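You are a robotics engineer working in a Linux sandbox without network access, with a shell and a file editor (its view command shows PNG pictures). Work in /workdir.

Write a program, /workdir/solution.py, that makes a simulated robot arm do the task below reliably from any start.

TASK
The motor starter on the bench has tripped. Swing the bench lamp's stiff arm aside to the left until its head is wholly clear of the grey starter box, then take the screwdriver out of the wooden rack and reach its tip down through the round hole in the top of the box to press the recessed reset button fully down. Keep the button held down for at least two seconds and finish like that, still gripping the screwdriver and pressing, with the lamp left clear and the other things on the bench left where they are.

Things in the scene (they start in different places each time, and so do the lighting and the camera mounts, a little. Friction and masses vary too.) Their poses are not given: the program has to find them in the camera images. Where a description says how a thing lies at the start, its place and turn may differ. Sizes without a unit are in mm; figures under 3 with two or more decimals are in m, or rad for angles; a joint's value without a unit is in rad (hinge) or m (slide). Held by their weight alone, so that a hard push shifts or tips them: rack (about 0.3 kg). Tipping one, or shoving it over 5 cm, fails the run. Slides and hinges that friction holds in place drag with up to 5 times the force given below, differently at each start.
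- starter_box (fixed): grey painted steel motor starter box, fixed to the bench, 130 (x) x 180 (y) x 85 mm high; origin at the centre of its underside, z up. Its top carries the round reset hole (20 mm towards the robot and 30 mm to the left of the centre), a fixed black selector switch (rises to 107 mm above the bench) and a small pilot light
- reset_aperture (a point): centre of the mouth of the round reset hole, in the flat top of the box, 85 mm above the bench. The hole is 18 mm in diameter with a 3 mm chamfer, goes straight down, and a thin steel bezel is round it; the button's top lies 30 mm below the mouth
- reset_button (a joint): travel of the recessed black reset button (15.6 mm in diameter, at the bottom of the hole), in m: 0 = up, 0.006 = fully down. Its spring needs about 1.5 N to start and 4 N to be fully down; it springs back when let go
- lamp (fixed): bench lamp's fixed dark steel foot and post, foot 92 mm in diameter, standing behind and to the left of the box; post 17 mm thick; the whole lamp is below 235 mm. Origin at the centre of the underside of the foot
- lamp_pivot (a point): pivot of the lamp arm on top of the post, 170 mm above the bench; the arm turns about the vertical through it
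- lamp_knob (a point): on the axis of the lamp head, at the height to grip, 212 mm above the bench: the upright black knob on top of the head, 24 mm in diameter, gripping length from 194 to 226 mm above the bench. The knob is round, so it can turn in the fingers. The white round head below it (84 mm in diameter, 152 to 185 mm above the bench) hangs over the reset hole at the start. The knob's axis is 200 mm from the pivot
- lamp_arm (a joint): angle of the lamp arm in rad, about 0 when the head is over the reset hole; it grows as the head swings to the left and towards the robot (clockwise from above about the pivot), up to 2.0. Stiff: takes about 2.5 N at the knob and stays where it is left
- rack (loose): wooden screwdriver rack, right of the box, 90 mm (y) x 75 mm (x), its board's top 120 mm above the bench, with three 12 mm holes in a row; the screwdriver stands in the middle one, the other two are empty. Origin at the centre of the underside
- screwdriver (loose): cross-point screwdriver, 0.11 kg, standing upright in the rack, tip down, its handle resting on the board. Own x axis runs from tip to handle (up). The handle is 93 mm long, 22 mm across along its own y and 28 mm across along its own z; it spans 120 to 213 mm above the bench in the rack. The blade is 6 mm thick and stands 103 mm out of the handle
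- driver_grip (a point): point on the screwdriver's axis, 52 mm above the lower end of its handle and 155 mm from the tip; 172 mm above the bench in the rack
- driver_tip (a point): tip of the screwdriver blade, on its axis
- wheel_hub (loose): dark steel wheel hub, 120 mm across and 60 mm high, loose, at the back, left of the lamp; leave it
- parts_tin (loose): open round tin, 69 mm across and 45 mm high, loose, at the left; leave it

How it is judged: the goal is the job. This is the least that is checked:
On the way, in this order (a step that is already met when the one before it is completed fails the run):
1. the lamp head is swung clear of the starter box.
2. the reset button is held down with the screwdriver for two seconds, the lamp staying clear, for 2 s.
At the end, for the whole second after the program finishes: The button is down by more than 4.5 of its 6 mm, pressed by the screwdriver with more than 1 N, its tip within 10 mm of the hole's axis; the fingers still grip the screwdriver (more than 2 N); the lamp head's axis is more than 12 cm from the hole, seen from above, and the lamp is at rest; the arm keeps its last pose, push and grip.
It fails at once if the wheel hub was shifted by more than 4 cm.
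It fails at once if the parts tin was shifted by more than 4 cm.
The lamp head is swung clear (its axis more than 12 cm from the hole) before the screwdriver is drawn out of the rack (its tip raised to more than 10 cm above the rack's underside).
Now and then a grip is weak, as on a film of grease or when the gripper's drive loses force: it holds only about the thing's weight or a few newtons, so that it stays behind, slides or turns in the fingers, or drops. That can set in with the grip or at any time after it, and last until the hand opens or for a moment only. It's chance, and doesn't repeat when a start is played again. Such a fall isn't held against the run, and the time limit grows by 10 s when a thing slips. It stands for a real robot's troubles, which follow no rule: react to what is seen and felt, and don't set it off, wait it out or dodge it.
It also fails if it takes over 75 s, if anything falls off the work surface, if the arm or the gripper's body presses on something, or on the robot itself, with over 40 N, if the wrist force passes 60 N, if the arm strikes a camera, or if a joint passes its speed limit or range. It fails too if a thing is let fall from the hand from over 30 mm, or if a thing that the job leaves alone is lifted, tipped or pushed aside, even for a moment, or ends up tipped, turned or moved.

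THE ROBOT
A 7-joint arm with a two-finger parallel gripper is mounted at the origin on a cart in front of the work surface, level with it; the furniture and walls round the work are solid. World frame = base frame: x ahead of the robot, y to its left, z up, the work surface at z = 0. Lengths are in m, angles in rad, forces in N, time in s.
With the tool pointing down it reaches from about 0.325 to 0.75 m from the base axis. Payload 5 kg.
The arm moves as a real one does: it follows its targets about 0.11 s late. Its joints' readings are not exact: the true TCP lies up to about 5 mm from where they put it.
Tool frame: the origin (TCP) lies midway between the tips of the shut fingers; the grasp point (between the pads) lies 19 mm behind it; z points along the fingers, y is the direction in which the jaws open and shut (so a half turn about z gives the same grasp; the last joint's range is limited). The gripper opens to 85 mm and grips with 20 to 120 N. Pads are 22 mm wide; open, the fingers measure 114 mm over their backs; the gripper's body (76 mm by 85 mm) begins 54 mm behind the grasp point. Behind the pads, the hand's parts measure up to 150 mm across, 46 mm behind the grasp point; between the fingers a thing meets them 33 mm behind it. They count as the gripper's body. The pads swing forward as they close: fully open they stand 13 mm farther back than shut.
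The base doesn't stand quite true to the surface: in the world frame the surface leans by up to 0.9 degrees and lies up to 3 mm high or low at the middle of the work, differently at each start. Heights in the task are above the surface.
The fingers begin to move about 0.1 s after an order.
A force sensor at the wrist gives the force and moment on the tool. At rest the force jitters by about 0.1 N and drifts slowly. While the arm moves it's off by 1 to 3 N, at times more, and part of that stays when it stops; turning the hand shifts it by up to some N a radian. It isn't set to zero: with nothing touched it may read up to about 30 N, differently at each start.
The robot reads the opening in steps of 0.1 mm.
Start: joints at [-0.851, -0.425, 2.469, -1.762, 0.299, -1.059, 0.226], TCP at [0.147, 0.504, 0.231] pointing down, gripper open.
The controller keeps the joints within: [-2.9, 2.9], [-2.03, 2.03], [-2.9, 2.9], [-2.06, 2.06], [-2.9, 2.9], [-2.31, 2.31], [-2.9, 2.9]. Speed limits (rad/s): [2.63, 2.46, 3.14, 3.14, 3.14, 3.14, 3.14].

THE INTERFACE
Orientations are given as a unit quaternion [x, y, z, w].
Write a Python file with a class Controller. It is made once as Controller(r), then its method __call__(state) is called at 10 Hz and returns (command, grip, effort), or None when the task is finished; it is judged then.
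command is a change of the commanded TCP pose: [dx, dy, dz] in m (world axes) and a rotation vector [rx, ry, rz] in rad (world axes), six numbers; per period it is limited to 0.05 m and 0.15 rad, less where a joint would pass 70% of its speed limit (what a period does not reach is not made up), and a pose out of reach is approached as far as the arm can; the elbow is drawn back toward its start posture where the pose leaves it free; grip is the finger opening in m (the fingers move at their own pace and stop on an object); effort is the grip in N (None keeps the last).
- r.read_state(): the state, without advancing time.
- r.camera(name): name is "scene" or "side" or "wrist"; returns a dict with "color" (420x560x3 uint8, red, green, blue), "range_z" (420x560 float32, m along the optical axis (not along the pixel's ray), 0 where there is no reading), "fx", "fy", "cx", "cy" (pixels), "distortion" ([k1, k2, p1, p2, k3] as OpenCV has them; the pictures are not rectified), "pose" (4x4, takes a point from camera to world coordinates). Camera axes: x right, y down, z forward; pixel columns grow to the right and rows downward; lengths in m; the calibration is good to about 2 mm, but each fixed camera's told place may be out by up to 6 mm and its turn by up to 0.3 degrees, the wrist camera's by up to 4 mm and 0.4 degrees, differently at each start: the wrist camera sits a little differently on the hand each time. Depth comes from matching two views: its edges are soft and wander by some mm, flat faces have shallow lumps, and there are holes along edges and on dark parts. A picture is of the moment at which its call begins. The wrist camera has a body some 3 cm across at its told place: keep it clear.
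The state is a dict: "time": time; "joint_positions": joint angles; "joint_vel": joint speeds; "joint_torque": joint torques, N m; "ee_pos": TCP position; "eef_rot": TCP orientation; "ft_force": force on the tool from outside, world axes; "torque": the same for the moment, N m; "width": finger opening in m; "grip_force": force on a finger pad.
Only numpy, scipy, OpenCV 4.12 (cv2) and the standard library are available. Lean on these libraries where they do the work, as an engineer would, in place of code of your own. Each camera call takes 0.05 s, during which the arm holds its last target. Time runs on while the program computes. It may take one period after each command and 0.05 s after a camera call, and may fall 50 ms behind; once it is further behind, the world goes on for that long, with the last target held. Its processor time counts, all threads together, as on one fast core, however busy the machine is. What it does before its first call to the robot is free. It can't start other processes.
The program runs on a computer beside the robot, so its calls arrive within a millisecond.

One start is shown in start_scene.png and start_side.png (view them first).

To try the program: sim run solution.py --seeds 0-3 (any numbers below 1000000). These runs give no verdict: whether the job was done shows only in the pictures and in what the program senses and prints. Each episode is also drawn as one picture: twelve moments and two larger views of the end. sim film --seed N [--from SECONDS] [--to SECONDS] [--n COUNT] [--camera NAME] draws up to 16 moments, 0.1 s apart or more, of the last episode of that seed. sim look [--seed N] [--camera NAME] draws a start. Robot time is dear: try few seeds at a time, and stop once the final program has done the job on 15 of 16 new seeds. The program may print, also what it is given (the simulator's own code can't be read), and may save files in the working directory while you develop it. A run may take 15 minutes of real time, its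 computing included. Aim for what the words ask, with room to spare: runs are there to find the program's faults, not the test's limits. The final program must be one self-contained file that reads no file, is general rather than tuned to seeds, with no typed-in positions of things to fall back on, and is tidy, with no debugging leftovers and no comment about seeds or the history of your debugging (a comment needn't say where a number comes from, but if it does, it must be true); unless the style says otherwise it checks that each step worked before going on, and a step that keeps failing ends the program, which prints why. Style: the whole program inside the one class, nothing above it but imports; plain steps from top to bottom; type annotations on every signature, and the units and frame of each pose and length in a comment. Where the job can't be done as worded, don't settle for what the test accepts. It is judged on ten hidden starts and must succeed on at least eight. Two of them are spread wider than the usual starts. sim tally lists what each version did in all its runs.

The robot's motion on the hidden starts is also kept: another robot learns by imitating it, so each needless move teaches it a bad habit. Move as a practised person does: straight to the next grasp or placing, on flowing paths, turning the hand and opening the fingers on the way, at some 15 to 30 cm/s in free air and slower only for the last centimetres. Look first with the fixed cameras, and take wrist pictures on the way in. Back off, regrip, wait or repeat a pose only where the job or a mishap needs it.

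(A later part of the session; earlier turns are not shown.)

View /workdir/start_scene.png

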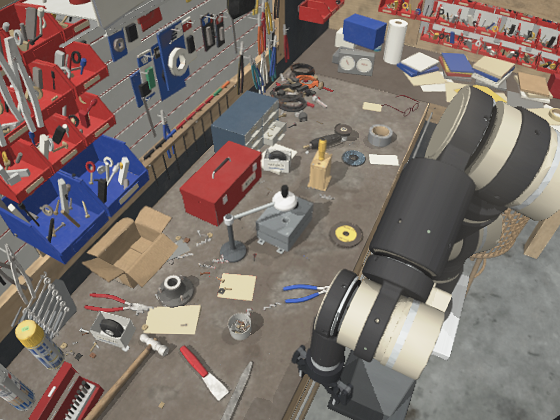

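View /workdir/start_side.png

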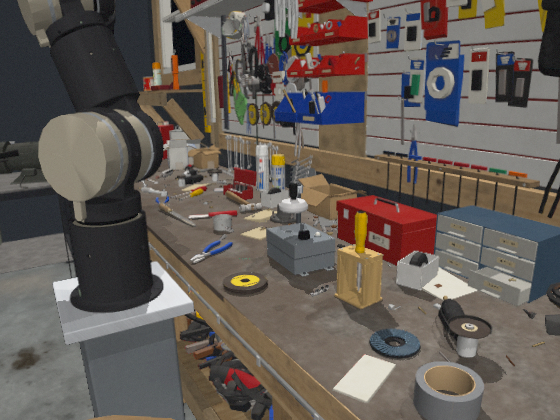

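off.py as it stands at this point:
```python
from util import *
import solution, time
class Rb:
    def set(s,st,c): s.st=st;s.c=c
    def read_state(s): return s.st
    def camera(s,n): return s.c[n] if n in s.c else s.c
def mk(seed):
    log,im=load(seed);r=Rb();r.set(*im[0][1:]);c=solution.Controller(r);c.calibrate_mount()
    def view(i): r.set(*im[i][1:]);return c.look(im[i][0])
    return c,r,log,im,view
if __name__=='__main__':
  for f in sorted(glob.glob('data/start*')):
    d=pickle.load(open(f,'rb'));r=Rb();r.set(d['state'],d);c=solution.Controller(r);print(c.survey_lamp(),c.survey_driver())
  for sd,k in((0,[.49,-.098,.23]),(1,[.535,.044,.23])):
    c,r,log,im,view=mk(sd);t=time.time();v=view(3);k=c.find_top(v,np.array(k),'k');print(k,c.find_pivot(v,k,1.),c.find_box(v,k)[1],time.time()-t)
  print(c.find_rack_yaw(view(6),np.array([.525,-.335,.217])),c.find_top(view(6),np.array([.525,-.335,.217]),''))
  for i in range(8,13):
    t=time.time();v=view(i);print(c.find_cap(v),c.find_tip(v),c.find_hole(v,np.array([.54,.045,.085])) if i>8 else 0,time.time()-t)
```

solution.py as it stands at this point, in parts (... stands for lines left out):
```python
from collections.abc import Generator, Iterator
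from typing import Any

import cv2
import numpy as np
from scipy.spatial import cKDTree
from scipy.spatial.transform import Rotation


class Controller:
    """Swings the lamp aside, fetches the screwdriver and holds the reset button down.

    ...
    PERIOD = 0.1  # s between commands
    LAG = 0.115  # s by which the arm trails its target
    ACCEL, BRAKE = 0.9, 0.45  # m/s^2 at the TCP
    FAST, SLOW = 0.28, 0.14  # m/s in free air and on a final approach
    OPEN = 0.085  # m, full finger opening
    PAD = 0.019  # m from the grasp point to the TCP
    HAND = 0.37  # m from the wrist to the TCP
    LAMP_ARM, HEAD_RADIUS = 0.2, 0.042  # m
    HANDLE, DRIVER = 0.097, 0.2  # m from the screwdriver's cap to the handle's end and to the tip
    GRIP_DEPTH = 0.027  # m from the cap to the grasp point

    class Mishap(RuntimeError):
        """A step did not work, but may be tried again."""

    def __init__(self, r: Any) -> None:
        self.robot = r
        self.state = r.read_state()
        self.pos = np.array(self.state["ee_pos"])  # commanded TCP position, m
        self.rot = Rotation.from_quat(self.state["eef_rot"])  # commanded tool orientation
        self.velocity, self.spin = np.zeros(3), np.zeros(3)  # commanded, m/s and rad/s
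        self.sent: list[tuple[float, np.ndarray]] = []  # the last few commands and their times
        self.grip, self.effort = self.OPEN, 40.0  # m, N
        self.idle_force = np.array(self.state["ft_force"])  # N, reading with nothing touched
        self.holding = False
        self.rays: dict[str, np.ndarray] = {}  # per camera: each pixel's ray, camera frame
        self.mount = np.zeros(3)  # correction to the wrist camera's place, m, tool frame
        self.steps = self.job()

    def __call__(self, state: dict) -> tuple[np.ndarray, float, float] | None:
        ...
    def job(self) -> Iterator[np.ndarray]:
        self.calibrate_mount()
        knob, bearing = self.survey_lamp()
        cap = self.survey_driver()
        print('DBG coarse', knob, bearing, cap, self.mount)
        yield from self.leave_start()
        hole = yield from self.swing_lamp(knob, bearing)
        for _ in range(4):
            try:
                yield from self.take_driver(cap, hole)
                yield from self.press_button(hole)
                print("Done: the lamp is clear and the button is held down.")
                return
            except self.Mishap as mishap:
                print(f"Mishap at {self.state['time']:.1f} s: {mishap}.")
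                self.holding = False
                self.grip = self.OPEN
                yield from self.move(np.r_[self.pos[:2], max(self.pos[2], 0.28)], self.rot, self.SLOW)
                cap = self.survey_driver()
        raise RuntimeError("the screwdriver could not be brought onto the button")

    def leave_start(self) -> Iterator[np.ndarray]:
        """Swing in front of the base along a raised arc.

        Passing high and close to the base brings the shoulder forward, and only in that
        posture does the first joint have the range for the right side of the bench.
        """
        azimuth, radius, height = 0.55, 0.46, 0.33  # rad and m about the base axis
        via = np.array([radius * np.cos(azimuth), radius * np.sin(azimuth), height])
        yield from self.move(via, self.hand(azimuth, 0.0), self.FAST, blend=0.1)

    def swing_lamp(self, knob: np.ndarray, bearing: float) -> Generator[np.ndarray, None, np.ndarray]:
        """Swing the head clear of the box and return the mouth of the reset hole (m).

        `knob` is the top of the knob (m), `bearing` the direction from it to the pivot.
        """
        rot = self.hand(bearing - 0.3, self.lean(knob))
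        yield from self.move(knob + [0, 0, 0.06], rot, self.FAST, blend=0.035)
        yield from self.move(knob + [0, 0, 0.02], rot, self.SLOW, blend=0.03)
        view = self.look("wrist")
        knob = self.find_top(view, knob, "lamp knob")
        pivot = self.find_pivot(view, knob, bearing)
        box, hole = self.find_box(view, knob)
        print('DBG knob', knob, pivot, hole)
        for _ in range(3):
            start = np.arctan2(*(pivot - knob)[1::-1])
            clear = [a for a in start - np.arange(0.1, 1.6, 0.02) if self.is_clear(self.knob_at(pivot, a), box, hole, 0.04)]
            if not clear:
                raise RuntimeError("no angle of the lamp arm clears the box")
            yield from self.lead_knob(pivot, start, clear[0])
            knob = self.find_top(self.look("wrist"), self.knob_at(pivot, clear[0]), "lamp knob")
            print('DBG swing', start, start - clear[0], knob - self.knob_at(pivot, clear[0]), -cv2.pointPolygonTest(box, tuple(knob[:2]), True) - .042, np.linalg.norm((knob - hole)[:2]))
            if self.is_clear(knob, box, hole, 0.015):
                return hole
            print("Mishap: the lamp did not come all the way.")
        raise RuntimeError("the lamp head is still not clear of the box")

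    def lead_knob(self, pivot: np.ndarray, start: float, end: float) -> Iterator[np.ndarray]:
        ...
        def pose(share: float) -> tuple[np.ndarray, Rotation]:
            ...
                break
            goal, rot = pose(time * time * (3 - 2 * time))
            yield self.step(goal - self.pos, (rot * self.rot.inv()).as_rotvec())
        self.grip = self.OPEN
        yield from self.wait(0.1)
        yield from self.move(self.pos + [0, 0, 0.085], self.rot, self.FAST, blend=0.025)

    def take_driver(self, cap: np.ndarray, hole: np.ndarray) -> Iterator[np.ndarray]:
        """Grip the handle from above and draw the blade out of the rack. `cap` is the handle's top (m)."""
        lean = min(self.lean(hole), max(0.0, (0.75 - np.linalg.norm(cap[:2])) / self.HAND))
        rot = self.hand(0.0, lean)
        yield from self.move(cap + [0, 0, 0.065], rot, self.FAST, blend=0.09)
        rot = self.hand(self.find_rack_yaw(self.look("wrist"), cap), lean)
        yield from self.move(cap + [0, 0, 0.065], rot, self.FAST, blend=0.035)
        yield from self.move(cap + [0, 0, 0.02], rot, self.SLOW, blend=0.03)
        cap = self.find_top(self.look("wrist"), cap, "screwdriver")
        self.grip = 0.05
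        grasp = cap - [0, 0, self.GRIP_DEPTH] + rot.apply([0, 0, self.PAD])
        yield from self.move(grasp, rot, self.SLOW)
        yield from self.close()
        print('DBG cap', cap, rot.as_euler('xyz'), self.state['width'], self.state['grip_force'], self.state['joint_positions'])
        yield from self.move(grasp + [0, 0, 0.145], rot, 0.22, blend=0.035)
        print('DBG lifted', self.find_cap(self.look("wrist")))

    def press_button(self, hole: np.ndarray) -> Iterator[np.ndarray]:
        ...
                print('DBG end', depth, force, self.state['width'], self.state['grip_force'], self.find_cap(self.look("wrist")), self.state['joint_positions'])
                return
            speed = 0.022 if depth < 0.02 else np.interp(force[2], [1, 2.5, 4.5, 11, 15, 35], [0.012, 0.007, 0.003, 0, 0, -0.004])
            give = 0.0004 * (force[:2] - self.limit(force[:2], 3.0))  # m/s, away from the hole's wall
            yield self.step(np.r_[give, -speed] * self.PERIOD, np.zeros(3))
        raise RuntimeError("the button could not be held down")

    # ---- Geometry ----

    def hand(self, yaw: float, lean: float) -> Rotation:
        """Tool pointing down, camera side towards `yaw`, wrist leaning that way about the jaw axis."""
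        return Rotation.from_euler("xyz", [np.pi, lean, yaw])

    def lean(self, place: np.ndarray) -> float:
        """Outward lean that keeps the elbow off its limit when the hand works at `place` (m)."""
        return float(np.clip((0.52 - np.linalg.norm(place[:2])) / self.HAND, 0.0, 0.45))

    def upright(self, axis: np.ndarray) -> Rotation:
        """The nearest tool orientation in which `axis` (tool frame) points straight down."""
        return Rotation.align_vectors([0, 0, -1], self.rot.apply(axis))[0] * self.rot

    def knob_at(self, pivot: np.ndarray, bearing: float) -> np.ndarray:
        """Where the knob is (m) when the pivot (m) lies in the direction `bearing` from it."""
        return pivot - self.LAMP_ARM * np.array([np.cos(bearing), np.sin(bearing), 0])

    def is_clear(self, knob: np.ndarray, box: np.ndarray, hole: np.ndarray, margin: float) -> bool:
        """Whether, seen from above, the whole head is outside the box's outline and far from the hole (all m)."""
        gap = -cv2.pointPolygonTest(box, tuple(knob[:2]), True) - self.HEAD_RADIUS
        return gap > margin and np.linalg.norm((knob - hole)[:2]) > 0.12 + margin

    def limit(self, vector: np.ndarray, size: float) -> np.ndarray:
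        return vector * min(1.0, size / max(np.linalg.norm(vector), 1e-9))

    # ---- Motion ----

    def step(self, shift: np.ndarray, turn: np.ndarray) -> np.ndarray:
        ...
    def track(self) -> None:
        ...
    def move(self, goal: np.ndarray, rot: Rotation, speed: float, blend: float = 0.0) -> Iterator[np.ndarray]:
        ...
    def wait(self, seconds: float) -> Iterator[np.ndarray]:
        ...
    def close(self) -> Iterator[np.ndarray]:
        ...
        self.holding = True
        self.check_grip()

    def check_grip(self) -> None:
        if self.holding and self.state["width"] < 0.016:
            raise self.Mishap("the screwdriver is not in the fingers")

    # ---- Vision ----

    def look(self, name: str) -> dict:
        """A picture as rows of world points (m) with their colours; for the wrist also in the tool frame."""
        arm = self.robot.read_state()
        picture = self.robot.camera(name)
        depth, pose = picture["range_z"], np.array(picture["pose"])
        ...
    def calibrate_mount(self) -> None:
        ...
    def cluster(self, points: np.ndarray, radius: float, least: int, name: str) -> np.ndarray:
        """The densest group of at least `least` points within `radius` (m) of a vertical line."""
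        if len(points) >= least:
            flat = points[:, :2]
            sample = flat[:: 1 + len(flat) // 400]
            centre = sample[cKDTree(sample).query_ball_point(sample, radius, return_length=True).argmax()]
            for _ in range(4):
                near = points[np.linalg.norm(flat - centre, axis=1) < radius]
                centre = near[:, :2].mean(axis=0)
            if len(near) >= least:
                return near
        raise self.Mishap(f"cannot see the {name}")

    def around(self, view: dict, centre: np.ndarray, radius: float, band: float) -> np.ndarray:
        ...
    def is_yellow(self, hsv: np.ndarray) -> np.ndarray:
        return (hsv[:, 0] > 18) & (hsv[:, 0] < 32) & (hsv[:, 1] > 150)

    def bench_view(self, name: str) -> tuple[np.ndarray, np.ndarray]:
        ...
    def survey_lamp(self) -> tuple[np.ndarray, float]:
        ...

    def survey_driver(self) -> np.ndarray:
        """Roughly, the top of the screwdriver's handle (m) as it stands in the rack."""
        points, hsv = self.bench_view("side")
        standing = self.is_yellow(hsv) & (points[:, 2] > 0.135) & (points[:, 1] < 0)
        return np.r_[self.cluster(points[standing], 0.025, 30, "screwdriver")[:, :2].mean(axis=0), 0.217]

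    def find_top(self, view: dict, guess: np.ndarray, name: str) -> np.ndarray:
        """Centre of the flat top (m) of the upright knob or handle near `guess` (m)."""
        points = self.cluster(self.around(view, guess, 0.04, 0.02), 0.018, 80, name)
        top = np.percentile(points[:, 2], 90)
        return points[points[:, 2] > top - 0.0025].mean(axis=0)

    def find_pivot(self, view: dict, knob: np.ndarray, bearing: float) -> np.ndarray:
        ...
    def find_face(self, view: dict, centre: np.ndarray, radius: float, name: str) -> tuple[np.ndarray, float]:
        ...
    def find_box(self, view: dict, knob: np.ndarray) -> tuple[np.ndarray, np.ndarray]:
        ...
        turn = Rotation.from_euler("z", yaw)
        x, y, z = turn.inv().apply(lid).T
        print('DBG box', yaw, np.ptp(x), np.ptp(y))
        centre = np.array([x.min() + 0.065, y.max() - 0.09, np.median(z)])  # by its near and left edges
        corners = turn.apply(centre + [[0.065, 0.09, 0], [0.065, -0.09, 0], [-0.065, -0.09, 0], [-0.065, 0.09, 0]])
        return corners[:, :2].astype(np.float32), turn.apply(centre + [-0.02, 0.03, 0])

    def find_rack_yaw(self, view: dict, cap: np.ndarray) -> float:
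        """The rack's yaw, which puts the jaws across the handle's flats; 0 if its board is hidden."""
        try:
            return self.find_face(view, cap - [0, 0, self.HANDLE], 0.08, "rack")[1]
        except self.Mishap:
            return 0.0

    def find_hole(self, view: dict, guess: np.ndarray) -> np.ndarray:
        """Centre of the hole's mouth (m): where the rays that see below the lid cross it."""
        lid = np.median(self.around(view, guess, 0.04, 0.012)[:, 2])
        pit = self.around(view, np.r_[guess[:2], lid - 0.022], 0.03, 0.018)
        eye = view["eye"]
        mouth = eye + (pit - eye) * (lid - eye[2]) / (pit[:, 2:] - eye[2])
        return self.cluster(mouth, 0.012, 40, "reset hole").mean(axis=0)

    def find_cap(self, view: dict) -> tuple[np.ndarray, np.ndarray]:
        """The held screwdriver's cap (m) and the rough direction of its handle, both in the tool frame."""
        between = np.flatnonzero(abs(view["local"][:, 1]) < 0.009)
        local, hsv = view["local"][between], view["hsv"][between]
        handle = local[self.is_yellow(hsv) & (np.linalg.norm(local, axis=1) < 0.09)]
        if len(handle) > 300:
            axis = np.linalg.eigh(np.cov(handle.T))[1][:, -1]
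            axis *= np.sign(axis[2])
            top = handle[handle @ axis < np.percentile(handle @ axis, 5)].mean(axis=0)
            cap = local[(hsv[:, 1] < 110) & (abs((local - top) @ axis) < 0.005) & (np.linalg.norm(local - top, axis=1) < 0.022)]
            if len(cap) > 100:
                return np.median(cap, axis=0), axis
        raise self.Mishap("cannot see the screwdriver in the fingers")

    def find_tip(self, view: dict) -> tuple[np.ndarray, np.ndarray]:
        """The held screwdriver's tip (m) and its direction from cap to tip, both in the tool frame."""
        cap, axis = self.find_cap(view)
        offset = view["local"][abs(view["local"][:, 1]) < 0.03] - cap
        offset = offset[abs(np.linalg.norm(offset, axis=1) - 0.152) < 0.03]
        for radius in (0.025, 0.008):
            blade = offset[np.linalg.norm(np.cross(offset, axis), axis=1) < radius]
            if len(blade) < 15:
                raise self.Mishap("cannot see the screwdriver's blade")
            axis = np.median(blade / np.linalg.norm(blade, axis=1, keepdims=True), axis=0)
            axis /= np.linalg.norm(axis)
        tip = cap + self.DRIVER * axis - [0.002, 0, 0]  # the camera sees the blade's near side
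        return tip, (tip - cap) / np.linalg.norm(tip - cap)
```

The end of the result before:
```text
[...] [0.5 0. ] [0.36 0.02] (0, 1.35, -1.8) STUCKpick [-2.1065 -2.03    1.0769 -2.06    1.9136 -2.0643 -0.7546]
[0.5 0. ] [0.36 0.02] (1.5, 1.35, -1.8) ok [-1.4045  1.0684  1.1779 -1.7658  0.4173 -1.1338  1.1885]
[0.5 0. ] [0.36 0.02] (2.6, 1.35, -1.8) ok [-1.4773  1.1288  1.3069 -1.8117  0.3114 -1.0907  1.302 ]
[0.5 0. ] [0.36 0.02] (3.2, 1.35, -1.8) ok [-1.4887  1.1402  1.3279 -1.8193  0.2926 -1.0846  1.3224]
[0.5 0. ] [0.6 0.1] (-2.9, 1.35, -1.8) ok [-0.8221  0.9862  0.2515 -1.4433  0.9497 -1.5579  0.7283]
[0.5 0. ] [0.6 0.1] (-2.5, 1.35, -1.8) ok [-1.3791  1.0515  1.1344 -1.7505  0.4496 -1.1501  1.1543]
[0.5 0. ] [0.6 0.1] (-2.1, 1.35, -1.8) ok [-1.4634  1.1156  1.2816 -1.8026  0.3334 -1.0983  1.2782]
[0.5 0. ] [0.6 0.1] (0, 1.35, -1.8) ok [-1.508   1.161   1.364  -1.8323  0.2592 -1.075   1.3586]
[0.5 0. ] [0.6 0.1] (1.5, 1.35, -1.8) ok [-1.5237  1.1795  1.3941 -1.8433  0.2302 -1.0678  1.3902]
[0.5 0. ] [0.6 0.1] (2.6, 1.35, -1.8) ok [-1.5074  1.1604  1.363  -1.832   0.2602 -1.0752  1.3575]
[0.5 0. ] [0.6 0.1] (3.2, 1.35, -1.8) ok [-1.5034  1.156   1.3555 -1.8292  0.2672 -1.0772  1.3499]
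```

```bash
cd /workdir; cat > v10.py <<'E'
from off import *
for s in list(range(14))+list(range(20,26)):
    c,r,log,im,view=mk(s)
    v=view(7);L=v['local'];h=v['hsv']
    k=(abs(L[:,1])<.007)&(L[:,2]>-.025)&(L[:,2]<.03)&(abs(L[:,0])<.03)
    w=view(6);P=w['points'];cap=c.find_top(w,np.r_[im[6][1]['ee_pos'][:2],.217],'');b=(abs(P[:,2]-cap[2]+.097)<.003)&(abs(np.linalg.norm(P[:,:2]-cap[:2],axis=1)-.03)<.008)
    sd=view(2);Q=sd['points'];q=(np.linalg.norm(Q[:,:2]-cap[:2],axis=1)<.03)&(Q[:,2]>.15)&(Q[:,2]<.2)
    sc=view(1);Z=sc['points'];kn=c.find_top(view(3),np.r_[im[3][1]['ee_pos'][:2],.23],'');z=(np.linalg.norm(Z[:,:2]-kn[:2],axis=1)<.05)&(Z[:,2]>.15)&(Z[:,2]<.2)
    f=lambda a:np.percentile(a,[10,50,90],axis=0).T.astype(int).tolist()
    print(s,'handle',f(h[k])[:2],'wood',f(w['hsv'][b])[:2],'side',f(sd['hsv'][q])[:2],'head',f(sc['hsv'][z])[1:])
E
python3 v10.py
```

```text
0 handle [[23, 23, 24], [202, 206, 208]] wood [[15, 15, 15], [97, 99, 100]] side [[22, 23, 23], [221, 234, 247]] head [[1, 3, 12], [229, 246, 247]]
1 handle [[21, 22, 22], [200, 211, 215]] wood [[17, 18, 18], [103, 105, 120]] side [[22, 22, 22], [232, 248, 255]] head [[0, 5, 27], [183, 247, 249]]
2 handle [[22, 22, 23], [214, 218, 222]] wood [[17, 18, 18], [94, 99, 114]] side [[22, 23, 23], [224, 243, 255]] head [[0, 1, 14], [83, 247, 248]]
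3 handle [[23, 23, 23], [201, 204, 206]] wood [[17, 17, 25], [61, 99, 101]] side [[22, 22, 23], [226, 240, 255]] head [[0, 4, 18], [183, 247, 248]]
4 handle [[22, 22, 22], [192, 201, 204]] wood [[16, 17, 17], [97, 103, 105]] side [[21, 22, 22], [216, 231, 245]] head [[0, 4, 20], [222, 245, 247]]
5 handle [[22, 22, 23], [210, 214, 216]] wood [[17, 22, 27], [64, 79, 106]] side [[21, 22, 22], [237, 251, 255]] head [[0, 4, 29], [174, 247, 248]]
6 handle [[23, 23, 23], [216, 222, 225]] wood [[17, 19, 22], [72, 81, 98]] side [[22, 23, 23], [242, 255, 255]] head [[0, 5, 20], [210, 245, 247]]
7 handle [[22, 22, 23], [210, 214, 217]] wood [[16, 17, 21], [79, 104, 113]] side [[21, 22, 22], [199, 212, 223]] head [[0, 10, 24], [122, 240, 248]]
8 handle [[21, 22, 22], [215, 219, 221]] wood [[16, 16, 17], [108, 110, 116]] side [[20, 21, 22], [210, 225, 240]] head [[2, 15, 44], [157, 246, 247]]
9 handle [[20, 22, 22], [177, 192, 199]] wood [[16, 17, 18], [89, 94, 99]] side [[21, 22, 22], [210, 222, 235]] head [[0, 6, 16], [142, 239, 248]]
10 handle [[23, 23, 23], [210, 215, 217]] wood [[17, 20, 22], [82, 89, 112]] side [[21, 22, 22], [219, 231, 242]] head [[1, 12, 32], [190, 244, 247]]
11 handle [[23, 24, 24], [214, 220, 222]] wood [[16, 17, 17], [91, 92, 96]] side [[21, 22, 22], [201, 218, 228]] head [[1, 3, 25], [152, 247, 248]]
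12 handle [[23, 23, 23], [209, 213, 216]] wood [[17, 20, 21], [68, 73, 95]] side [[22, 23, 23], [235, 251, 255]] head [[0, 3, 19], [177, 245, 248]]
13 handle [[22, 22, 23], [197, 203, 207]] wood [[17, 17, 18], [95, 108, 110]] side [[22, 23, 23], [231, 245, 255]] head [[2, 7, 16], [168, 238, 247]]
20 handle [[22, 22, 22], [183, 187, 191]] wood [[17, 18, 18], [91, 93, 105]] side [[23, 23, 24], [240, 255, 255]] head [[0, 10, 19], [170, 221, 247]]
21 handle [[22, 23, 23], [208, 213, 216]] wood [[16, 18, 20], [75, 82, 104]] side [[22, 23, 23], [226, 243, 255]] head [[0, 5, 17], [170, 238, 248]]
22 handle [[22, 22, 22], [217, 221, 225]] wood [[17, 18, 18], [100, 103, 109]] side [[21, 21, 22], [209, 223, 235]] head [[0, 6, 24], [165, 244, 247]]
23 handle [[22, 22, 23], [215, 222, 225]] wood [[18, 19, 19], [100, 104, 113]] side [[22, 22, 22], [236, 249, 255]] head [[6, 15, 34], [188, 243, 247]]
24 handle [[22, 22, 23], [215, 221, 225]] wood [[19, 19, 23], [80, 93, 96]] side [[22, 23, 23], [225, 244, 255]] head [[0, 1, 14], [153, 245, 248]]
25 handle [[24, 24, 24], [215, 222, 225]] wood [[17, 17, 19], [83, 91, 94]] side [[21, 21, 22], [211, 222, 236]] head [[7, 14, 20], [99, 217, 243]]
```

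```bash
cd /workdir; cp solution.py v2.py.bak; python3 - <<'E'
s=open('solution.py').read()
def between(a,b,new):
    global s
    i=s.index(a);j=s.index(b,i) if b else len(s)
    s=s[:i]+new+s[j:]
def rep(a,b):
    global s
    assert a in s,a
    s=s.replace(a,b)
rep("from scipy.spatial import cKDTree","from scipy.sparse.csgraph import connected_components\nfrom scipy.spatial import cKDTree")
rep("GRIP_DEPTH = 0.027","GRIP_DEPTH = 0.028")
between("    class Mishap","    def __init__",'''    class Unseen(RuntimeError):
        """A thing could not be found in a picture."""

    class Slip(RuntimeError):
        """The screwdriver did not stay in the fingers."""

''')
rep("""        self.holding = False
        self.rays""","""        self.holding = False
        self.cap = np.zeros(3)  # the held screwdriver's cap, m, tool frame
        self.axis = np.array([0.0, 0.0, 1.0])  # its direction from cap to tip, tool frame
        self.rays""")
between("        for _ in range(4):\n            try:\n                yield from self.take_driver","    def leave_start",'''        in_rack = True
        for _ in range(4):
            try:
                rot = yield from (self.take_driver(cap, hole) if in_rack else self.pick_up_driver(hole))
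                yield from self.press_button(hole, rot)
                print("Done: the lamp is clear and the button is held down.")
                return
            except self.Slip as slip:
                print(f"Slip at {self.state['time']:.1f} s: {slip}.")
                self.holding, self.grip = False, self.OPEN
                yield from self.halt()
                yield from self.wait(0.4)
                in_rack = self.stands_at(cap)
        raise RuntimeError("the screwdriver keeps slipping")

''')
rep('print("Mishap: the lamp did not come all the way.")','print("The lamp did not come all the way.")')
between("    def take_driver","    # ---- Geometry",'''    def take_driver(self, cap: np.ndarray, hole: np.ndarray) -> Generator[np.ndarray, None, Rotation]:
        """Grip the handle from above, draw it out of the rack and return the orientation to press in.

        `cap` is roughly the handle's top and `hole` the mouth of the reset hole (both m).
        """
        lean = min(self.lean(hole), max(0.0, (0.75 - np.linalg.norm(cap[:2])) / self.HAND))
        yield from self.move(cap + [0, 0, 0.065], self.hand(0.0, lean), self.FAST, blend=0.09)
        yaw = self.find_rack_yaw(self.look("wrist"), cap)
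        rot = self.hand(yaw, lean)
        yield from self.move(cap + [0, 0, 0.065], rot, self.FAST, blend=0.035)
        yield from self.move(cap + [0, 0, 0.02], rot, self.SLOW, blend=0.03)
        cap = self.find_top(self.look("wrist"), cap, "screwdriver")
        self.grip = 0.05
        grasp = cap - [0, 0, self.GRIP_DEPTH] + rot.apply([0, 0, self.PAD])  # TCP, m
        yield from self.move(grasp, rot, self.SLOW)
        yield from self.grip_driver(cap, np.array([0.0, 0.0, -1.0]))
        print('DBG cap', cap, rot.as_euler('xyz'), self.state['width'], self.state['grip_force'], self.state['joint_positions'])

        # The grip is checked on the way up, while the blade is still in the rack.
        gripped = self.cap
        yield from self.move(grasp + [0, 0, 0.145], rot, 0.22, blend=0.085)
        self.sight_cap(self.look("wrist"))
        print('DBG lifted', self.cap - gripped)
        if (self.cap - gripped)[2] > 0.013:
            yield from self.halt()
            self.sight_cap(self.look("wrist"))
            yield from self.move(grasp + [0, 0, (self.cap - gripped)[2] + 0.006], rot, self.SLOW)
            raise self.Slip("the handle slid, so it is set back in the rack")
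        yield from self.move(grasp + [0, 0, 0.145], rot, 0.22, blend=0.035)
        return self.hand(np.clip(yaw, -0.5, 0.5), lean)

    def press_button(self, hole: np.ndarray, rot: Rotation) -> Iterator[np.ndarray]:
        """Carry the screwdriver to the hole's mouth (m), turning the hand to about `rot`, and press."""
        yield from self.move_tip(hole + [0, 0, 0.06], rot, self.FAST, blend=0.06)
        hole, _ = self.sight(hole)
        yield from self.move_tip(hole + [0, 0, 0.06], rot, self.FAST, blend=0.025)
        for attempt in range(7):
            yield from self.move_tip(hole + [0, 0, 0.025], rot, 0.1, blend=0.02)
            hole, seen = self.sight(hole)
            print('DBG tip', self.cap + self.DRIVER * self.axis, self.axis, 'hole', hole, seen)
            # With the hole out of view, the tip feels for it: slowly, and then in a ring round the estimate.
            aside = 0.0 if seen or attempt == 0 else 0.009  # m
            aim = hole + [aside * np.cos(attempt), aside * np.sin(attempt), 0.004 if seen else 0.01]
            yield from self.move_tip(aim, rot, 0.1, blend=0.002)
            if (yield from self.push(hole, 0.022 if seen else 0.008)):
                return
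            print("The tip stopped short of the button.")
            yield from self.move(self.pos + [0, 0, 0.035], self.rot, 0.1)
        raise RuntimeError("the tip does not find the hole")

    def push(self, hole: np.ndarray, speed: float) -> Generator[np.ndarray, None, bool]:
        """Enter the mouth (m) at `speed` (m/s) and hold the button down; False if the tip stops short."""
        tip = self.rot.apply(self.cap + self.DRIVER * self.axis)  # m from the TCP, world axes
        free = [self.state["ft_force"]]  # N, readings with the tip still above the box
        held = 0.0
        for _ in range(250):
            self.check_grip()
            depth = hole[2] - (self.state["ee_pos"] + tip)[2]
            if depth < -0.002:
                free.append(self.state["ft_force"])
            force = self.state["ft_force"] - np.median(free, axis=0)
            if depth < 0.02 and force[2] > 6:
                return False
            held = held + self.PERIOD if force[2] > 6.5 else 0.0
            if held > 0.5 and force[2] > 9:
                if self.state["grip_force"] < 5:  # the palm bears on the cap, so the fingers can let go
                    print("The grip is weak: gripping again.")
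                    self.grip = 0.04
                    yield from self.wait(0.3)
                    yield from self.close()
                    held = 0.0
                elif held > 2.5:
                    print('DBG end', depth, force, self.state['width'], self.state['grip_force'], self.state['joint_positions'])
                    return True
            # The button's spring gives way at 4 N and a hard stop follows: settle between 11 and 15 N.
            pace = speed if depth < 0.02 else 0.012
            pace = np.interp(force[2], [1.2, 2.5, 4.5, 11, 15, 35], [pace, 0.007, 0.003, 0, 0, -0.004])
            give = 0.0005 * (force[:2] - self.limit(force[:2], 3.0))  # m/s, away from the hole's wall
            yield self.step(np.r_[give, -pace] * self.PERIOD, np.zeros(3))
        raise RuntimeError("the button does not stay down")

    # ---- After a drop ----

    def pick_up_driver(self, hole: np.ndarray) -> Generator[np.ndarray, None, Rotation]:
        """Take the fallen screwdriver as it lies and return the orientation that makes it upright.

        The handle then lies aslant in the fingers, so the hand leans to the right, away from
        the lamp, to press at the hole (m).
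        """
        high = 0.33  # m, TCP height that clears everything on the bench
        yield from self.move(np.r_[self.pos[:2], high], self.rot, self.FAST)
        yield from self.turn_to(self.pos, 0.0, 0.0)
        yield from self.wait(0.3)
        views = [self.look(name) for name in ("wrist", "scene", "side")]
        cap, axis = self.find_fallen(views)
        above = np.r_[(cap + 0.05 * axis)[:2], high]
        yield from self.turn_to(above, 0.0, self.lean(above))
        views = [self.look("wrist"), views[0]]
        cap, axis = self.find_fallen(views)
        yaw, lean, along = self.plan_pick(views, cap, axis)
        rot = self.hand(yaw, lean)
        approach = rot.apply([0, 0, 1])
        grasp = cap + along * axis + self.PAD * approach  # TCP, m
        yield from self.turn_to(grasp + approach * (0.28 - grasp[2]) / approach[2], yaw, lean)
        yield from self.move(grasp - 0.09 * approach, rot, 0.2)
        views.insert(0, self.look("wrist"))
        cap, axis = self.find_fallen(views)
        grasp = cap + along * axis + self.PAD * approach
        floor = np.percentile(self.around(views[0], grasp * [1, 1, 0], 0.25, 0.015)[:, 2], 40)
        grasp -= approach * max(0.0, floor + 0.004 + 0.011 * abs(np.sin(lean)) - grasp[2]) / -approach[2]
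        print('DBG pick', cap, axis, yaw, lean, along, grasp, floor)
        self.grip = 0.045
        yield from self.move(grasp, rot, 0.08)
        yield from self.grip_driver(cap, axis)
        if axis[2] < -0.6:  # it may be standing in the hole
            yield from self.move(self.pos - 0.045 * axis, rot, self.SLOW, blend=0.005)
        yield from self.move(self.pos + approach * (high - self.pos[2]) / approach[2], rot, 0.2, blend=0.02)
        slant = float(np.arctan2(self.axis[0], self.axis[2]))
        yield from self.turn_to(np.r_[hole[:2] - [0, 0.05], high], -1.6, 0.3)
        yield from self.turn_to(self.pos, -1.6, slant)
        return self.hand(-1.6, slant)

    def plan_pick(self, views: list[dict], cap: np.ndarray, axis: np.ndarray) -> tuple[float, float, float]:
        """Yaw, lean and distance from the cap (m) of the best grasp that leaves room for the hand.

        `cap` (m) and `axis` give the screwdriver's pose.
        """
        points = np.vstack([view["points"][::3] for view in views])
        points = points[(points[:, 2] > 0.02) & (points[:, 2] < 0.25)] - cap
        beside = points - np.outer(np.clip(points @ axis, 0, self.DRIVER), axis)
        points = points[(np.linalg.norm(beside, axis=1) > 0.022) & (np.linalg.norm(points, axis=1) < 0.35)]
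        yaw = self.near(np.arctan2(axis[1], axis[0]), 0.45)
        plans = []
        for slant in np.arange(0.0, 1.41, 0.175):  # angle between the fingers and the screwdriver
            lean = slant - np.arccos(-axis[2])
            rot = self.hand(yaw, lean)
            for along in (0.025, 0.035, 0.048, 0.06):
                if abs(lean) > 0.6 or along * np.cos(slant) + 0.013 * np.sin(slant) > 0.031:
                    continue  # the hand is too flat, or the cap would meet the palm
                x, y, z = rot.inv().apply(points - along * axis).T  # m from the grasp point, tool axes
                fingers = (abs(x) < 0.015) & (abs(y) < 0.04) & (z < 0.02)
                knuckles = (abs(x) < 0.023) & (abs(y) < 0.07) & (z < -0.022)
                body = (abs(x) < 0.045) & (abs(y) < 0.05) & (z < -0.05)
                camera = (x > 0) & (x < 0.098) & (abs(y) < 0.035) & (z < -0.1)
                hits = np.count_nonzero(fingers | knuckles | body | camera)
                wrist = np.linalg.norm((cap + rot.apply([0, 0, -self.HAND]))[:2])  # m from the base axis
                strain = max(0.0, 0.5 - wrist, wrist - 0.68)
                plans.append((hits / 5 + 20 * strain + 0.5 * slant + 10 * abs(along - 0.04), hits, lean, along))
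        if not plans or min(plans)[1] > 40:
            raise RuntimeError("there is no room to grip the fallen screwdriver")
        print('DBG plan', min(plans))
        return yaw, *min(plans)[2:]

    def turn_to(self, goal: np.ndarray, yaw: float, lean: float) -> Iterator[np.ndarray]:
        """Move the TCP to `goal` (m), turning the hand the way round that the last joint allows."""
        jaws = self.rot.apply([0, 1, 0])
        now = self.near(np.arctan2(jaws[0], -jaws[1]), 0.45 - self.state["joint_positions"][6])
        if abs(yaw - now) > 2.6:
            yield from self.move((self.pos + goal) / 2, self.hand((now + yaw) / 2, 0.0), self.FAST)
        yield from self.move(goal, self.hand(yaw, lean), self.FAST)

''')
between("    def upright","    def knob_at",'''    def near(self, angle: float, middle: float) -> float:
        """The same direction as `angle`, within half a turn of `middle`."""
        return float(middle + (angle - middle + np.pi) % (2 * np.pi) - np.pi)

''')
between("    def wait(","    # ---- Vision",'''    def move_tip(self, goal: np.ndarray, rot: Rotation, speed: float, blend: float) -> Iterator[np.ndarray]:
        """Take the held screwdriver's tip to `goal` (m), with `rot` corrected so that it points straight down."""
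        rot = Rotation.align_vectors([0, 0, -1], rot.apply(self.axis))[0] * rot
        yield from self.move(goal - rot.apply(self.cap + self.DRIVER * self.axis), rot, speed, blend)

    def halt(self) -> Iterator[np.ndarray]:
        while np.linalg.norm(self.velocity) > 0:
            velocity = self.velocity - self.limit(self.velocity, self.ACCEL * self.PERIOD)
            yield self.step(velocity * self.PERIOD, np.zeros(3))

    def wait(self, seconds: float) -> Iterator[np.ndarray]:
        for _ in range(round(seconds / self.PERIOD)):
            yield self.step(np.zeros(3), np.zeros(3))

    def close(self) -> Iterator[np.ndarray]:
        """Close the fingers until they stop."""
        self.grip, self.effort = 0.0, 80.0
        yield from self.wait(0.2)
        for _ in range(10):
            before = self.state["width"]
            yield from self.wait(0.1)
            if abs(self.state["width"] - before) < 0.001:
                return

    def grip_driver(self, cap: np.ndarray, axis: np.ndarray) -> Iterator[np.ndarray]:
        """Close on the screwdriver, whose cap (m) and direction are given, and note how it sits in the hand."""
        yield from self.close()
        self.holding = True
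        self.check_grip()
        centred = np.array([1, 0, 1])  # the jaws centre it along the tool's y
        self.cap = self.rot.inv().apply(cap - self.state["ee_pos"]) * centred
        self.axis = self.unit(self.rot.inv().apply(axis) * centred)

    def check_grip(self) -> None:
        if self.holding and self.state["width"] < 0.015:
            raise self.Slip("the fingers are empty")

''')
rep("    def limit(",'''    def unit(self, vector: np.ndarray) -> np.ndarray:
        return vector / np.linalg.norm(vector, axis=-1, keepdims=True)

    def limit(''')
rep("(hsv[:, 0] > 18) & (hsv[:, 0] < 32) & (hsv[:, 1] > 150)","(hsv[:, 0] > 17) & (hsv[:, 0] < 32) & (hsv[:, 1] > 140)")
rep("    def find_top(",'''    def stands_at(self, cap: np.ndarray) -> bool:
        """Whether the screwdriver still stands with its top at about `cap` (m)."""
        try:
            return bool(np.linalg.norm(self.survey_driver() - cap) < 0.035)
        except self.Unseen:
            return False

    def find_top(''')
between("    def find_rack_yaw",None,'''    def find_rack_yaw(self, view: dict, cap: np.ndarray) -> float:
        """The yaw of the rack under `cap` (m), which puts the jaws on the handle's flats; 0 if it is hidden."""
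        try:
            board, yaw = self.find_face(view, cap - [0, 0, self.HANDLE], 0.08, "rack")
        except self.Unseen:
            return 0.0
        depth, width, _ = np.ptp(Rotation.from_euler("z", -yaw).apply(board), axis=0)
        return yaw - np.sign(yaw) * np.pi / 2 if depth > width + 0.015 and abs(yaw) > 0.5 else yaw

    def find_hole(self, view: dict, guess: np.ndarray) -> np.ndarray:
        """Centre of the hole's mouth (m) near `guess` (m): where the rays that see below the lid cross it."""
        lid = self.around(view, guess, 0.04, 0.012)
        if len(lid) < 1500:
            raise self.Unseen("cannot see round the reset hole")
        height = np.median(lid[:, 2])
        pit = self.around(view, np.r_[guess[:2], height - 0.022], 0.03, 0.018)
        eye = view["eye"]
        mouth = eye + (pit - eye) * (height - eye[2]) / (pit[:, 2:] - eye[2])
        return self.cluster(mouth, 0.012, 40, "reset hole").mean(axis=0)

    def sight(self, hole: np.ndarray) -> tuple[np.ndarray, bool]:
        """Measure the held screwdriver and the hole's mouth (m) in one picture; say if both were seen."""
        view = self.look("wrist")
        self.sight_cap(view)
        seen = self.sight_blade(view)
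        try:
            return self.find_hole(view, hole), seen
        except self.Unseen:
            return hole, False

    def sight_cap(self, view: dict) -> None:
        """Update the held screwdriver's pose from its handle and its dark cap, where that is in view."""
        between = np.flatnonzero(abs(view["local"][:, 1]) < 0.009)
        local, hsv = view["local"][between], view["hsv"][between]  # m, tool frame
        handle = local[self.is_yellow(hsv) & (np.linalg.norm(local, axis=1) < 0.09)]
        if self.axis[2] < 0.8 or len(handle) < 300:
            return
        axis = np.linalg.eigh(np.cov(handle.T))[1][:, -1]
        axis *= np.sign(axis[2])
        offset = local - handle[handle @ axis < np.percentile(handle @ axis, 5)].mean(axis=0)
        cap = local[(hsv[:, 1] < 110) & (abs(offset @ axis) < 0.005) & (np.linalg.norm(offset, axis=1) < 0.022)]
        if len(cap) > 100:
            self.cap, self.axis = np.median(cap, axis=0), axis

    def sight_blade(self, view: dict) -> bool:
        """Update the held screwdriver's direction from its blade; False if that is not in view."""
        local = view["local"][abs(view["local"][:, 1]) < 0.03]  # m, tool frame
        offset = local[abs(np.linalg.norm(local - self.cap, axis=1) - 0.152) < 0.03] - self.cap
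        axis = self.axis
        for radius in (0.025, 0.008):
            blade = offset[(np.linalg.norm(np.cross(offset, axis), axis=1) < radius) & (offset @ axis > 0)]
            if len(blade) < 15:
                return False
            axis = self.unit(np.median(self.unit(blade), axis=0))
        self.axis = self.unit(axis + 0.01 * np.cross(axis, [0, 1, 0]))  # only the blade's near side is seen
        return True

    def find_fallen(self, views: list[dict]) -> tuple[np.ndarray, np.ndarray]:
        """The loose screwdriver's cap (m) and direction to its tip, from the first view that shows its handle."""
        for view in views:
            points = view["points"][self.is_yellow(view["hsv"])]
            points = points[(points[:, 2] < 0.27) & (np.linalg.norm(points[:, :2], axis=1) < 0.8)]
            points = points[np.unique(np.round(points / 0.002), axis=0, return_index=True)[1]]  # even spacing
            if len(points) < 40:
                continue
            tree = cKDTree(points)
            labels = connected_components(tree.sparse_distance_matrix(tree, 0.007), directed=False)[1]
            for label in np.flatnonzero(np.bincount(labels) >= 40):
                centre = points[labels == label].mean(axis=0)
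                offset = points[labels == label] - centre
                axis = np.linalg.eigh(np.cov(offset.T))[1][:, -1]
                side = self.unit(np.cross(axis, view["eye"] - centre))
                along, across = offset @ axis, offset @ side
                low, high = np.percentile(along, [1, 99])
                if not 0.07 < high - low < 0.12 or across.std() > 0.011:
                    continue
                middle = (low + high) / 2
                widths = [across[abs(along - middle - shift) < 0.01].std() for shift in (-0.025, 0.025)]
                centre = centre + middle * axis - 0.009 * np.cross(side, axis)  # from the surface to the axis
                if (axis[2] > 0) if abs(axis[2]) > 0.6 else (widths[0] < widths[1]):
                    axis = -axis  # the handle's neck, at the blade's end, is the thinner or the lower
                return centre - axis * self.HANDLE / 2, axis
        raise self.Unseen("cannot see the fallen screwdriver")
''')
s=s.replace("self.Mishap","self.Unseen")
open('solution.py','w').write(s)
E
cat > v11.py <<'E'
from off import *
T=[]
for s in range(20,26):
    c,r,log,im,view=mk(s);V=[view(i) for i in(-1,-3,-2)];img=im[-1][2]['color'][...,::-1].copy()
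    for n,v in zip(('wrist','scene','side'),V):
        t=time.time()
        try:
            cap,ax=c.find_fallen([v]);print(s,n,cap,ax,round(time.time()-t,3))
            if n=='wrist':
                u=proj(im[-1][2],[cap,cap+.2*ax]).astype(int);cv2.circle(img,tuple(u[0].tolist()),2,(255,0,0),-1);cv2.circle(img,tuple(u[1].tolist()),2,(0,0,255),-1)
                print(c.plan_pick([v],cap,ax))
        except RuntimeError as e:print(s,n,e)
    T.append(img)
sheet(T,3)
E
python3 v11.py
```

View /workdir/pics/a.png

```text
20 wrist [ 0.4822 -0.1484  0.0173] [ 0.3485 -0.937  -0.0234] 0.12
DBG plan (np.float64(1.3121202445392237), np.int64(0), np.float64(-0.1473642115035576), 0.048)
(-1.214694154783683, np.float64(-0.1473642115035576), 0.048)
20 scene cannot see the fallen screwdriver
20 side [ 0.2887 -0.0975  0.0009] [ 0.3925 -0.9145  0.0979] 0.013
21 wrist [ 0.3463 -0.1161  0.0111] [-0.9828 -0.1846 -0.0017] 0.064
DBG plan (np.float64(4.500061959570095), np.int64(17), np.float64(-0.34413844305719965), 0.035)
(3.327259279842025, np.float64(-0.34413844305719965), 0.035)
21 scene cannot see the fallen screwdriver
21 side [ 0.4003 -0.0853  0.011 ] [-0.5695 -0.8218 -0.0171] 0.015
22 wrist cannot see the fallen screwdriver
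22 scene cannot see the fallen screwdriver
22 side [0.296  0.0707 0.0099] [ 0.4053 -0.9141 -0.0057] 0.016
23 wrist [ 0.5197 -0.0334  0.2456] [-0.0366  0.3652 -0.9302] 0.075
DBG plan (np.float64(0.15), np.int64(0), np.float64(-0.37583659620716126), 0.025)
(1.6705794489646477, np.float64(-0.37583659620716126), 0.025)
23 scene cannot see the fallen screwdriver
23 side [ 0.253  -0.1544  0.0136] [ 0.9003  0.4305 -0.0637] 0.013
24 wrist [ 0.4654 -0.1256  0.0998] [ 0.4105 -0.9115 -0.0256] 0.149
24 wrist there is no room to grip the fallen screwdriver
24 scene cannot see the fallen screwdriver
24 side [ 0.4682 -0.1284  0.0936] [ 0.3869 -0.922  -0.0115] 0.014
25 wrist [0.5891 0.0387 0.0204] [ 0.9955 -0.0088 -0.094 ] 0.086
25 wrist there is no room to grip the fallen screwdriver
25 scene cannot see the fallen screwdriver
25 side cannot see the fallen screwdriver
```

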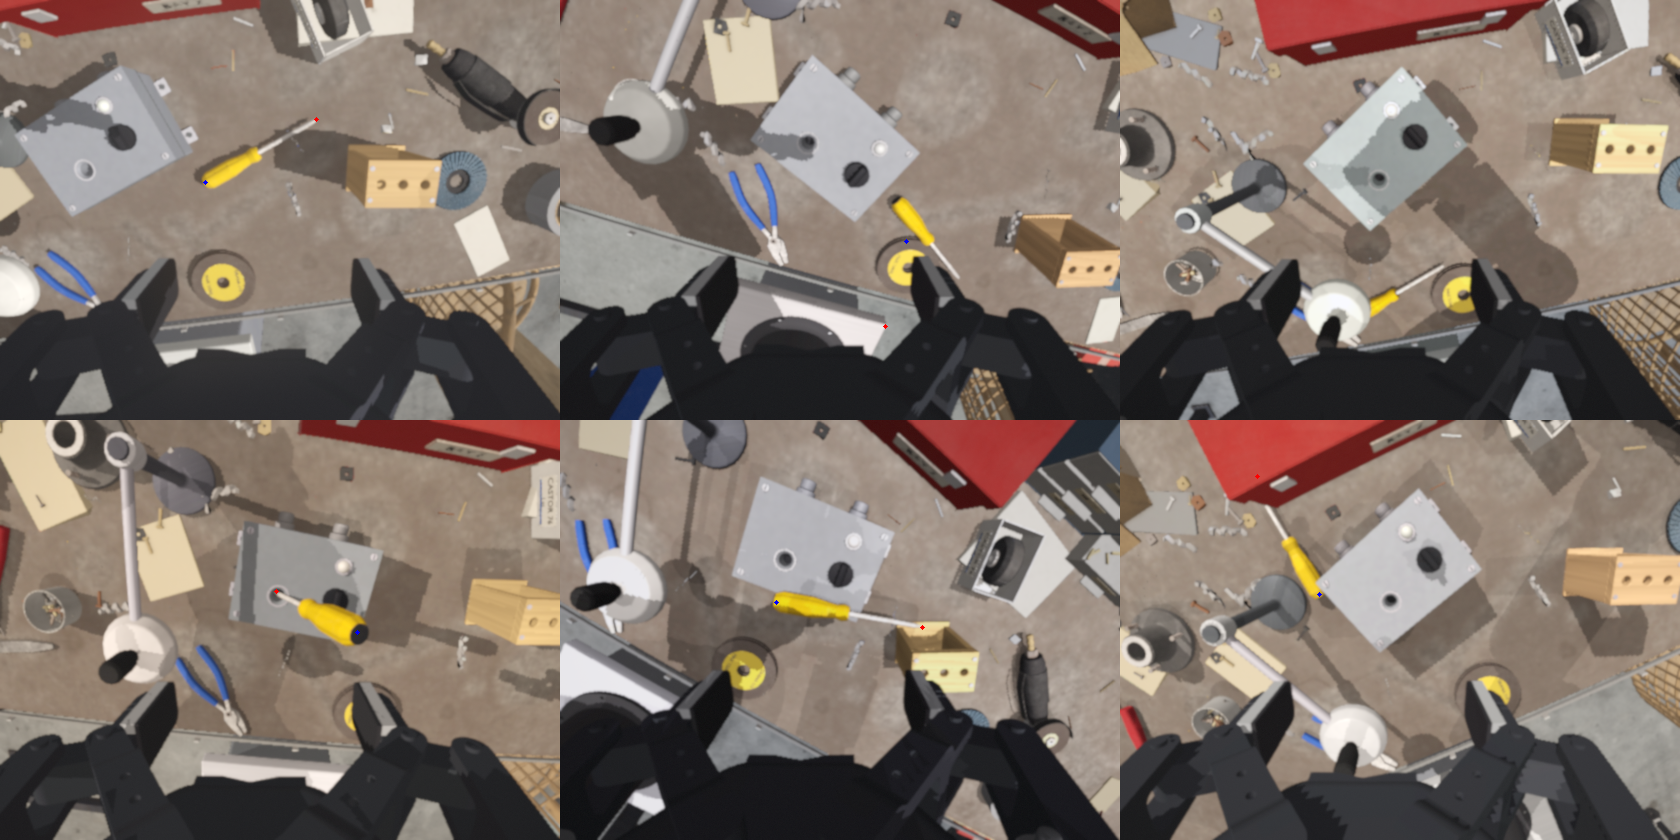

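```bash
cd /workdir; python3 - <<'E'
s=open('solution.py').read()
def between(a,b,new):
    global s
    i=s.index(a);j=s.index(b,i) if b else len(s)
    s=s[:i]+new+s[j:]
def rep(a,b):
    global s
    assert a in s,a
    s=s.replace(a,b)
between("        yield from self.turn_to(self.pos, 0.0, 0.0)","        self.grip = 0.045\n        yield from self.move(grasp, rot, 0.08)",'''        views = []
        for place in (self.pos, hole + [-0.1, -0.1, 0], hole + [-0.08, 0.15, 0], hole + [0.08, -0.2, 0]):
            yield from self.turn_to(np.r_[place[:2], high], 0.0, self.lean(place))
            yield from self.wait(0.3)
            views.append(self.look("wrist"))
            if found := self.find_fallen(views[-1]):
                break
        else:
            raise self.Unseen("cannot see the fallen screwdriver")
        above = np.r_[(found[0] + 0.05 * found[1])[:2], high]
        yield from self.turn_to(above, 0.0, self.lean(above))
        views.append(self.look("wrist"))
        cap, axis = self.find_fallen(views[-1]) or found
        yaw, lean, along, beyond = self.plan_pick(views, cap, axis)
        rot = self.hand(yaw, lean)
        approach = rot.apply([0, 0, 1])
        grasp = cap + along * axis + beyond * approach  # TCP, m
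        yield from self.turn_to(grasp + approach * (high - grasp[2]) / approach[2], yaw, lean)
        yield from self.move(grasp - 0.09 * approach, rot, 0.2)
        cap, axis = self.find_fallen(self.look("wrist")) or (cap, axis)
        print('DBG pick', cap, axis, yaw, lean, along, grasp, cap + along * axis + beyond * approach)
        grasp = cap + along * axis + beyond * approach
''')
between("    def plan_pick","        points = np.vstack",'''    def plan_pick(self, views: list[dict], cap: np.ndarray, axis: np.ndarray) -> tuple[float, ...]:
        """The best grasp that leaves room for the hand, on a screwdriver given by its cap (m) and direction.

        Returns the hand's yaw and lean, the place on the handle (m from the cap) and how far
        the fingertips reach beyond the handle's axis (m).
        """
''')
rep("""            for along in (0.025""","""            beyond = self.PAD if axis[2] < -0.6 else 0.008 - 0.011 * abs(np.sin(lean))
            for along in (0.025""")
between("                x, y, z = rot.inv().apply(points - along","                hits =",'''                x, y, z = (rot.inv().apply(points - along * axis) - [0, 0, beyond]).T  # m, tool frame
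                fingers = (abs(x) < 0.015) & (abs(y) < 0.04) & (z < 0)
                knuckles = (abs(x) < 0.023) & (abs(y) < 0.07) & (z < -0.04)
                body = (abs(x) < 0.045) & (abs(y) < 0.05) & (z < -0.07)
                camera = (x > 0) & (x < 0.098) & (abs(y) < 0.035) & (z < -0.12)
''')
rep("hits, lean, along))","hits, lean, along, beyond))")
rep("np.arange(0.0, 1.41, 0.175)","np.linspace(0.0, 1.4, 9)")
between("    def find_fallen",None,'''    def find_fallen(self, view: dict) -> tuple[np.ndarray, np.ndarray] | None:
        """The loose screwdriver's cap (m) and the direction to its tip, if its handle is in view."""
        points = view["points"][self.is_yellow(view["hsv"])]
        points = points[(points[:, 2] < 0.27) & (np.linalg.norm(points[:, :2], axis=1) < 0.8)]
        if len(points) < 200:
            return None
        points = points[np.unique(np.round(points / 0.002), axis=0, return_index=True)[1]]  # even spacing
        tree = cKDTree(points)
        labels = connected_components(tree.sparse_distance_matrix(tree, 0.005), directed=False)[1]
        for label in np.flatnonzero(np.bincount(labels) >= 200):
            centre = points[labels == label].mean(axis=0)
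            offset = points[labels == label] - centre
            variances, axes = np.linalg.eigh(np.cov(offset.T))
            axis = axes[:, -1]
            side = self.unit(np.cross(axis, view["eye"] - centre))
            along, across = offset @ axis, offset @ side
            low, high = np.percentile(along, [1, 99])
            print('DBG blob', centre, high - low, np.sqrt(variances))
            if not (0.075 < high - low < 0.12 and 0.0018 < np.sqrt(variances[0]) and across.std() < 0.01):
                continue  # not a rod of the handle's size
            middle = (low + high) / 2
            widths = [across[abs(along - middle - shift) < 0.01].std() for shift in (-0.025, 0.025)]
            centre = centre + middle * axis - 0.009 * np.cross(side, axis)  # from the surface to the axis
            if (axis[2] > 0) if abs(axis[2]) > 0.6 else (widths[0] < widths[1]):
                axis = -axis  # the blade's end of the handle is the lower or the thinner one
            return centre - axis * self.HANDLE / 2, axis
        return None
''')
open('solution.py','w').write(s)
E
cat > v11.py <<'E'
from off import *
for s in range(20,26):
    c,r,log,im,view=mk(s);v=view(-1);f=c.find_fallen(v);print(s,f)
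    if f:
        print('bench',np.median(c.around(v,f[0]*[1,1,0],.12,.015)[:,2]))
        try: c.plan_pick([v],*f)
        except RuntimeError as e:print(e)
E
python3 v11.py
```

```text
DBG blob [ 0.2995 -0.1374  0.0165] 0.06890528163652077 [0.0011 0.0181 0.0196]
DBG blob [ 0.499  -0.1924  0.0252] 0.09665741268015754 [0.0047 0.0075 0.0277]
20 (array([ 0.4822, -0.1484,  0.0173]), array([ 0.3485, -0.937 , -0.0234]))
bench 0.005126699
DBG plan (np.float64(1.3121202445392237), np.int64(0), np.float64(-0.1473642115035576), 0.048, np.float64(0.0063848543254736625))
DBG blob [ 0.2978 -0.1221  0.0195] 0.06922311262180418 [0.0013 0.01   0.0201]
DBG blob [ 0.3934 -0.1027  0.0301] 0.09952838389291127 [0.0055 0.0074 0.0284]
21 (array([ 0.4155, -0.0665,  0.0218]), array([-0.5372, -0.8433, -0.0147]))
bench 0.005230897
DBG plan (np.float64(2.235163839818475), np.int64(6), np.float64(-0.3310580208544276), 0.035, np.float64(0.004424518426945754))
DBG blob [ 0.3009 -0.1258  0.0106] 0.072600322075757 [0.0013 0.012  0.0212]
DBG blob [0.3251 0.0054 0.0163] 0.05514583633698203 [0.0048 0.007  0.0153]
22 None
DBG blob [ 0.5221 -0.0118  0.2142] 0.09704230038127154 [0.0047 0.0077 0.0279]
23 (array([ 0.5199, -0.0336,  0.2463]), array([-0.0371,  0.3727, -0.9272]))
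bench 0.005435041
DBG plan (np.float64(0.15), np.int64(0), np.float64(-0.38387034438577866), 0.025, 0.019)
DBG blob [ 0.3037 -0.1374  0.0105] 0.06982105511213829 [0.0014 0.017  0.0204]
DBG blob [ 0.4869 -0.1668  0.1081] 0.09415161519862636 [0.0039 0.0072 0.0266]
24 (array([ 0.4667, -0.1257,  0.1013]), array([ 0.3994, -0.9158, -0.042 ]))
bench -0.0006187567
DBG plan (np.float64(1.8768759810839133), np.int64(1), np.float64(-0.1287543515394758), 0.048, np.float64(0.006587612046980702))
DBG blob [ 0.3125 -0.1571  0.0153] 0.05996144816211536 [0.0016 0.006  0.0156]
DBG blob [0.6388 0.0354 0.0241] 0.09850393907698624 [0.0057 0.0077 0.0266]
25 (array([0.5891, 0.039 , 0.0199]), array([ 0.9962, -0.0133, -0.0856]))
bench 0.0019976136
there is no room to grip the fallen screwdriver
```

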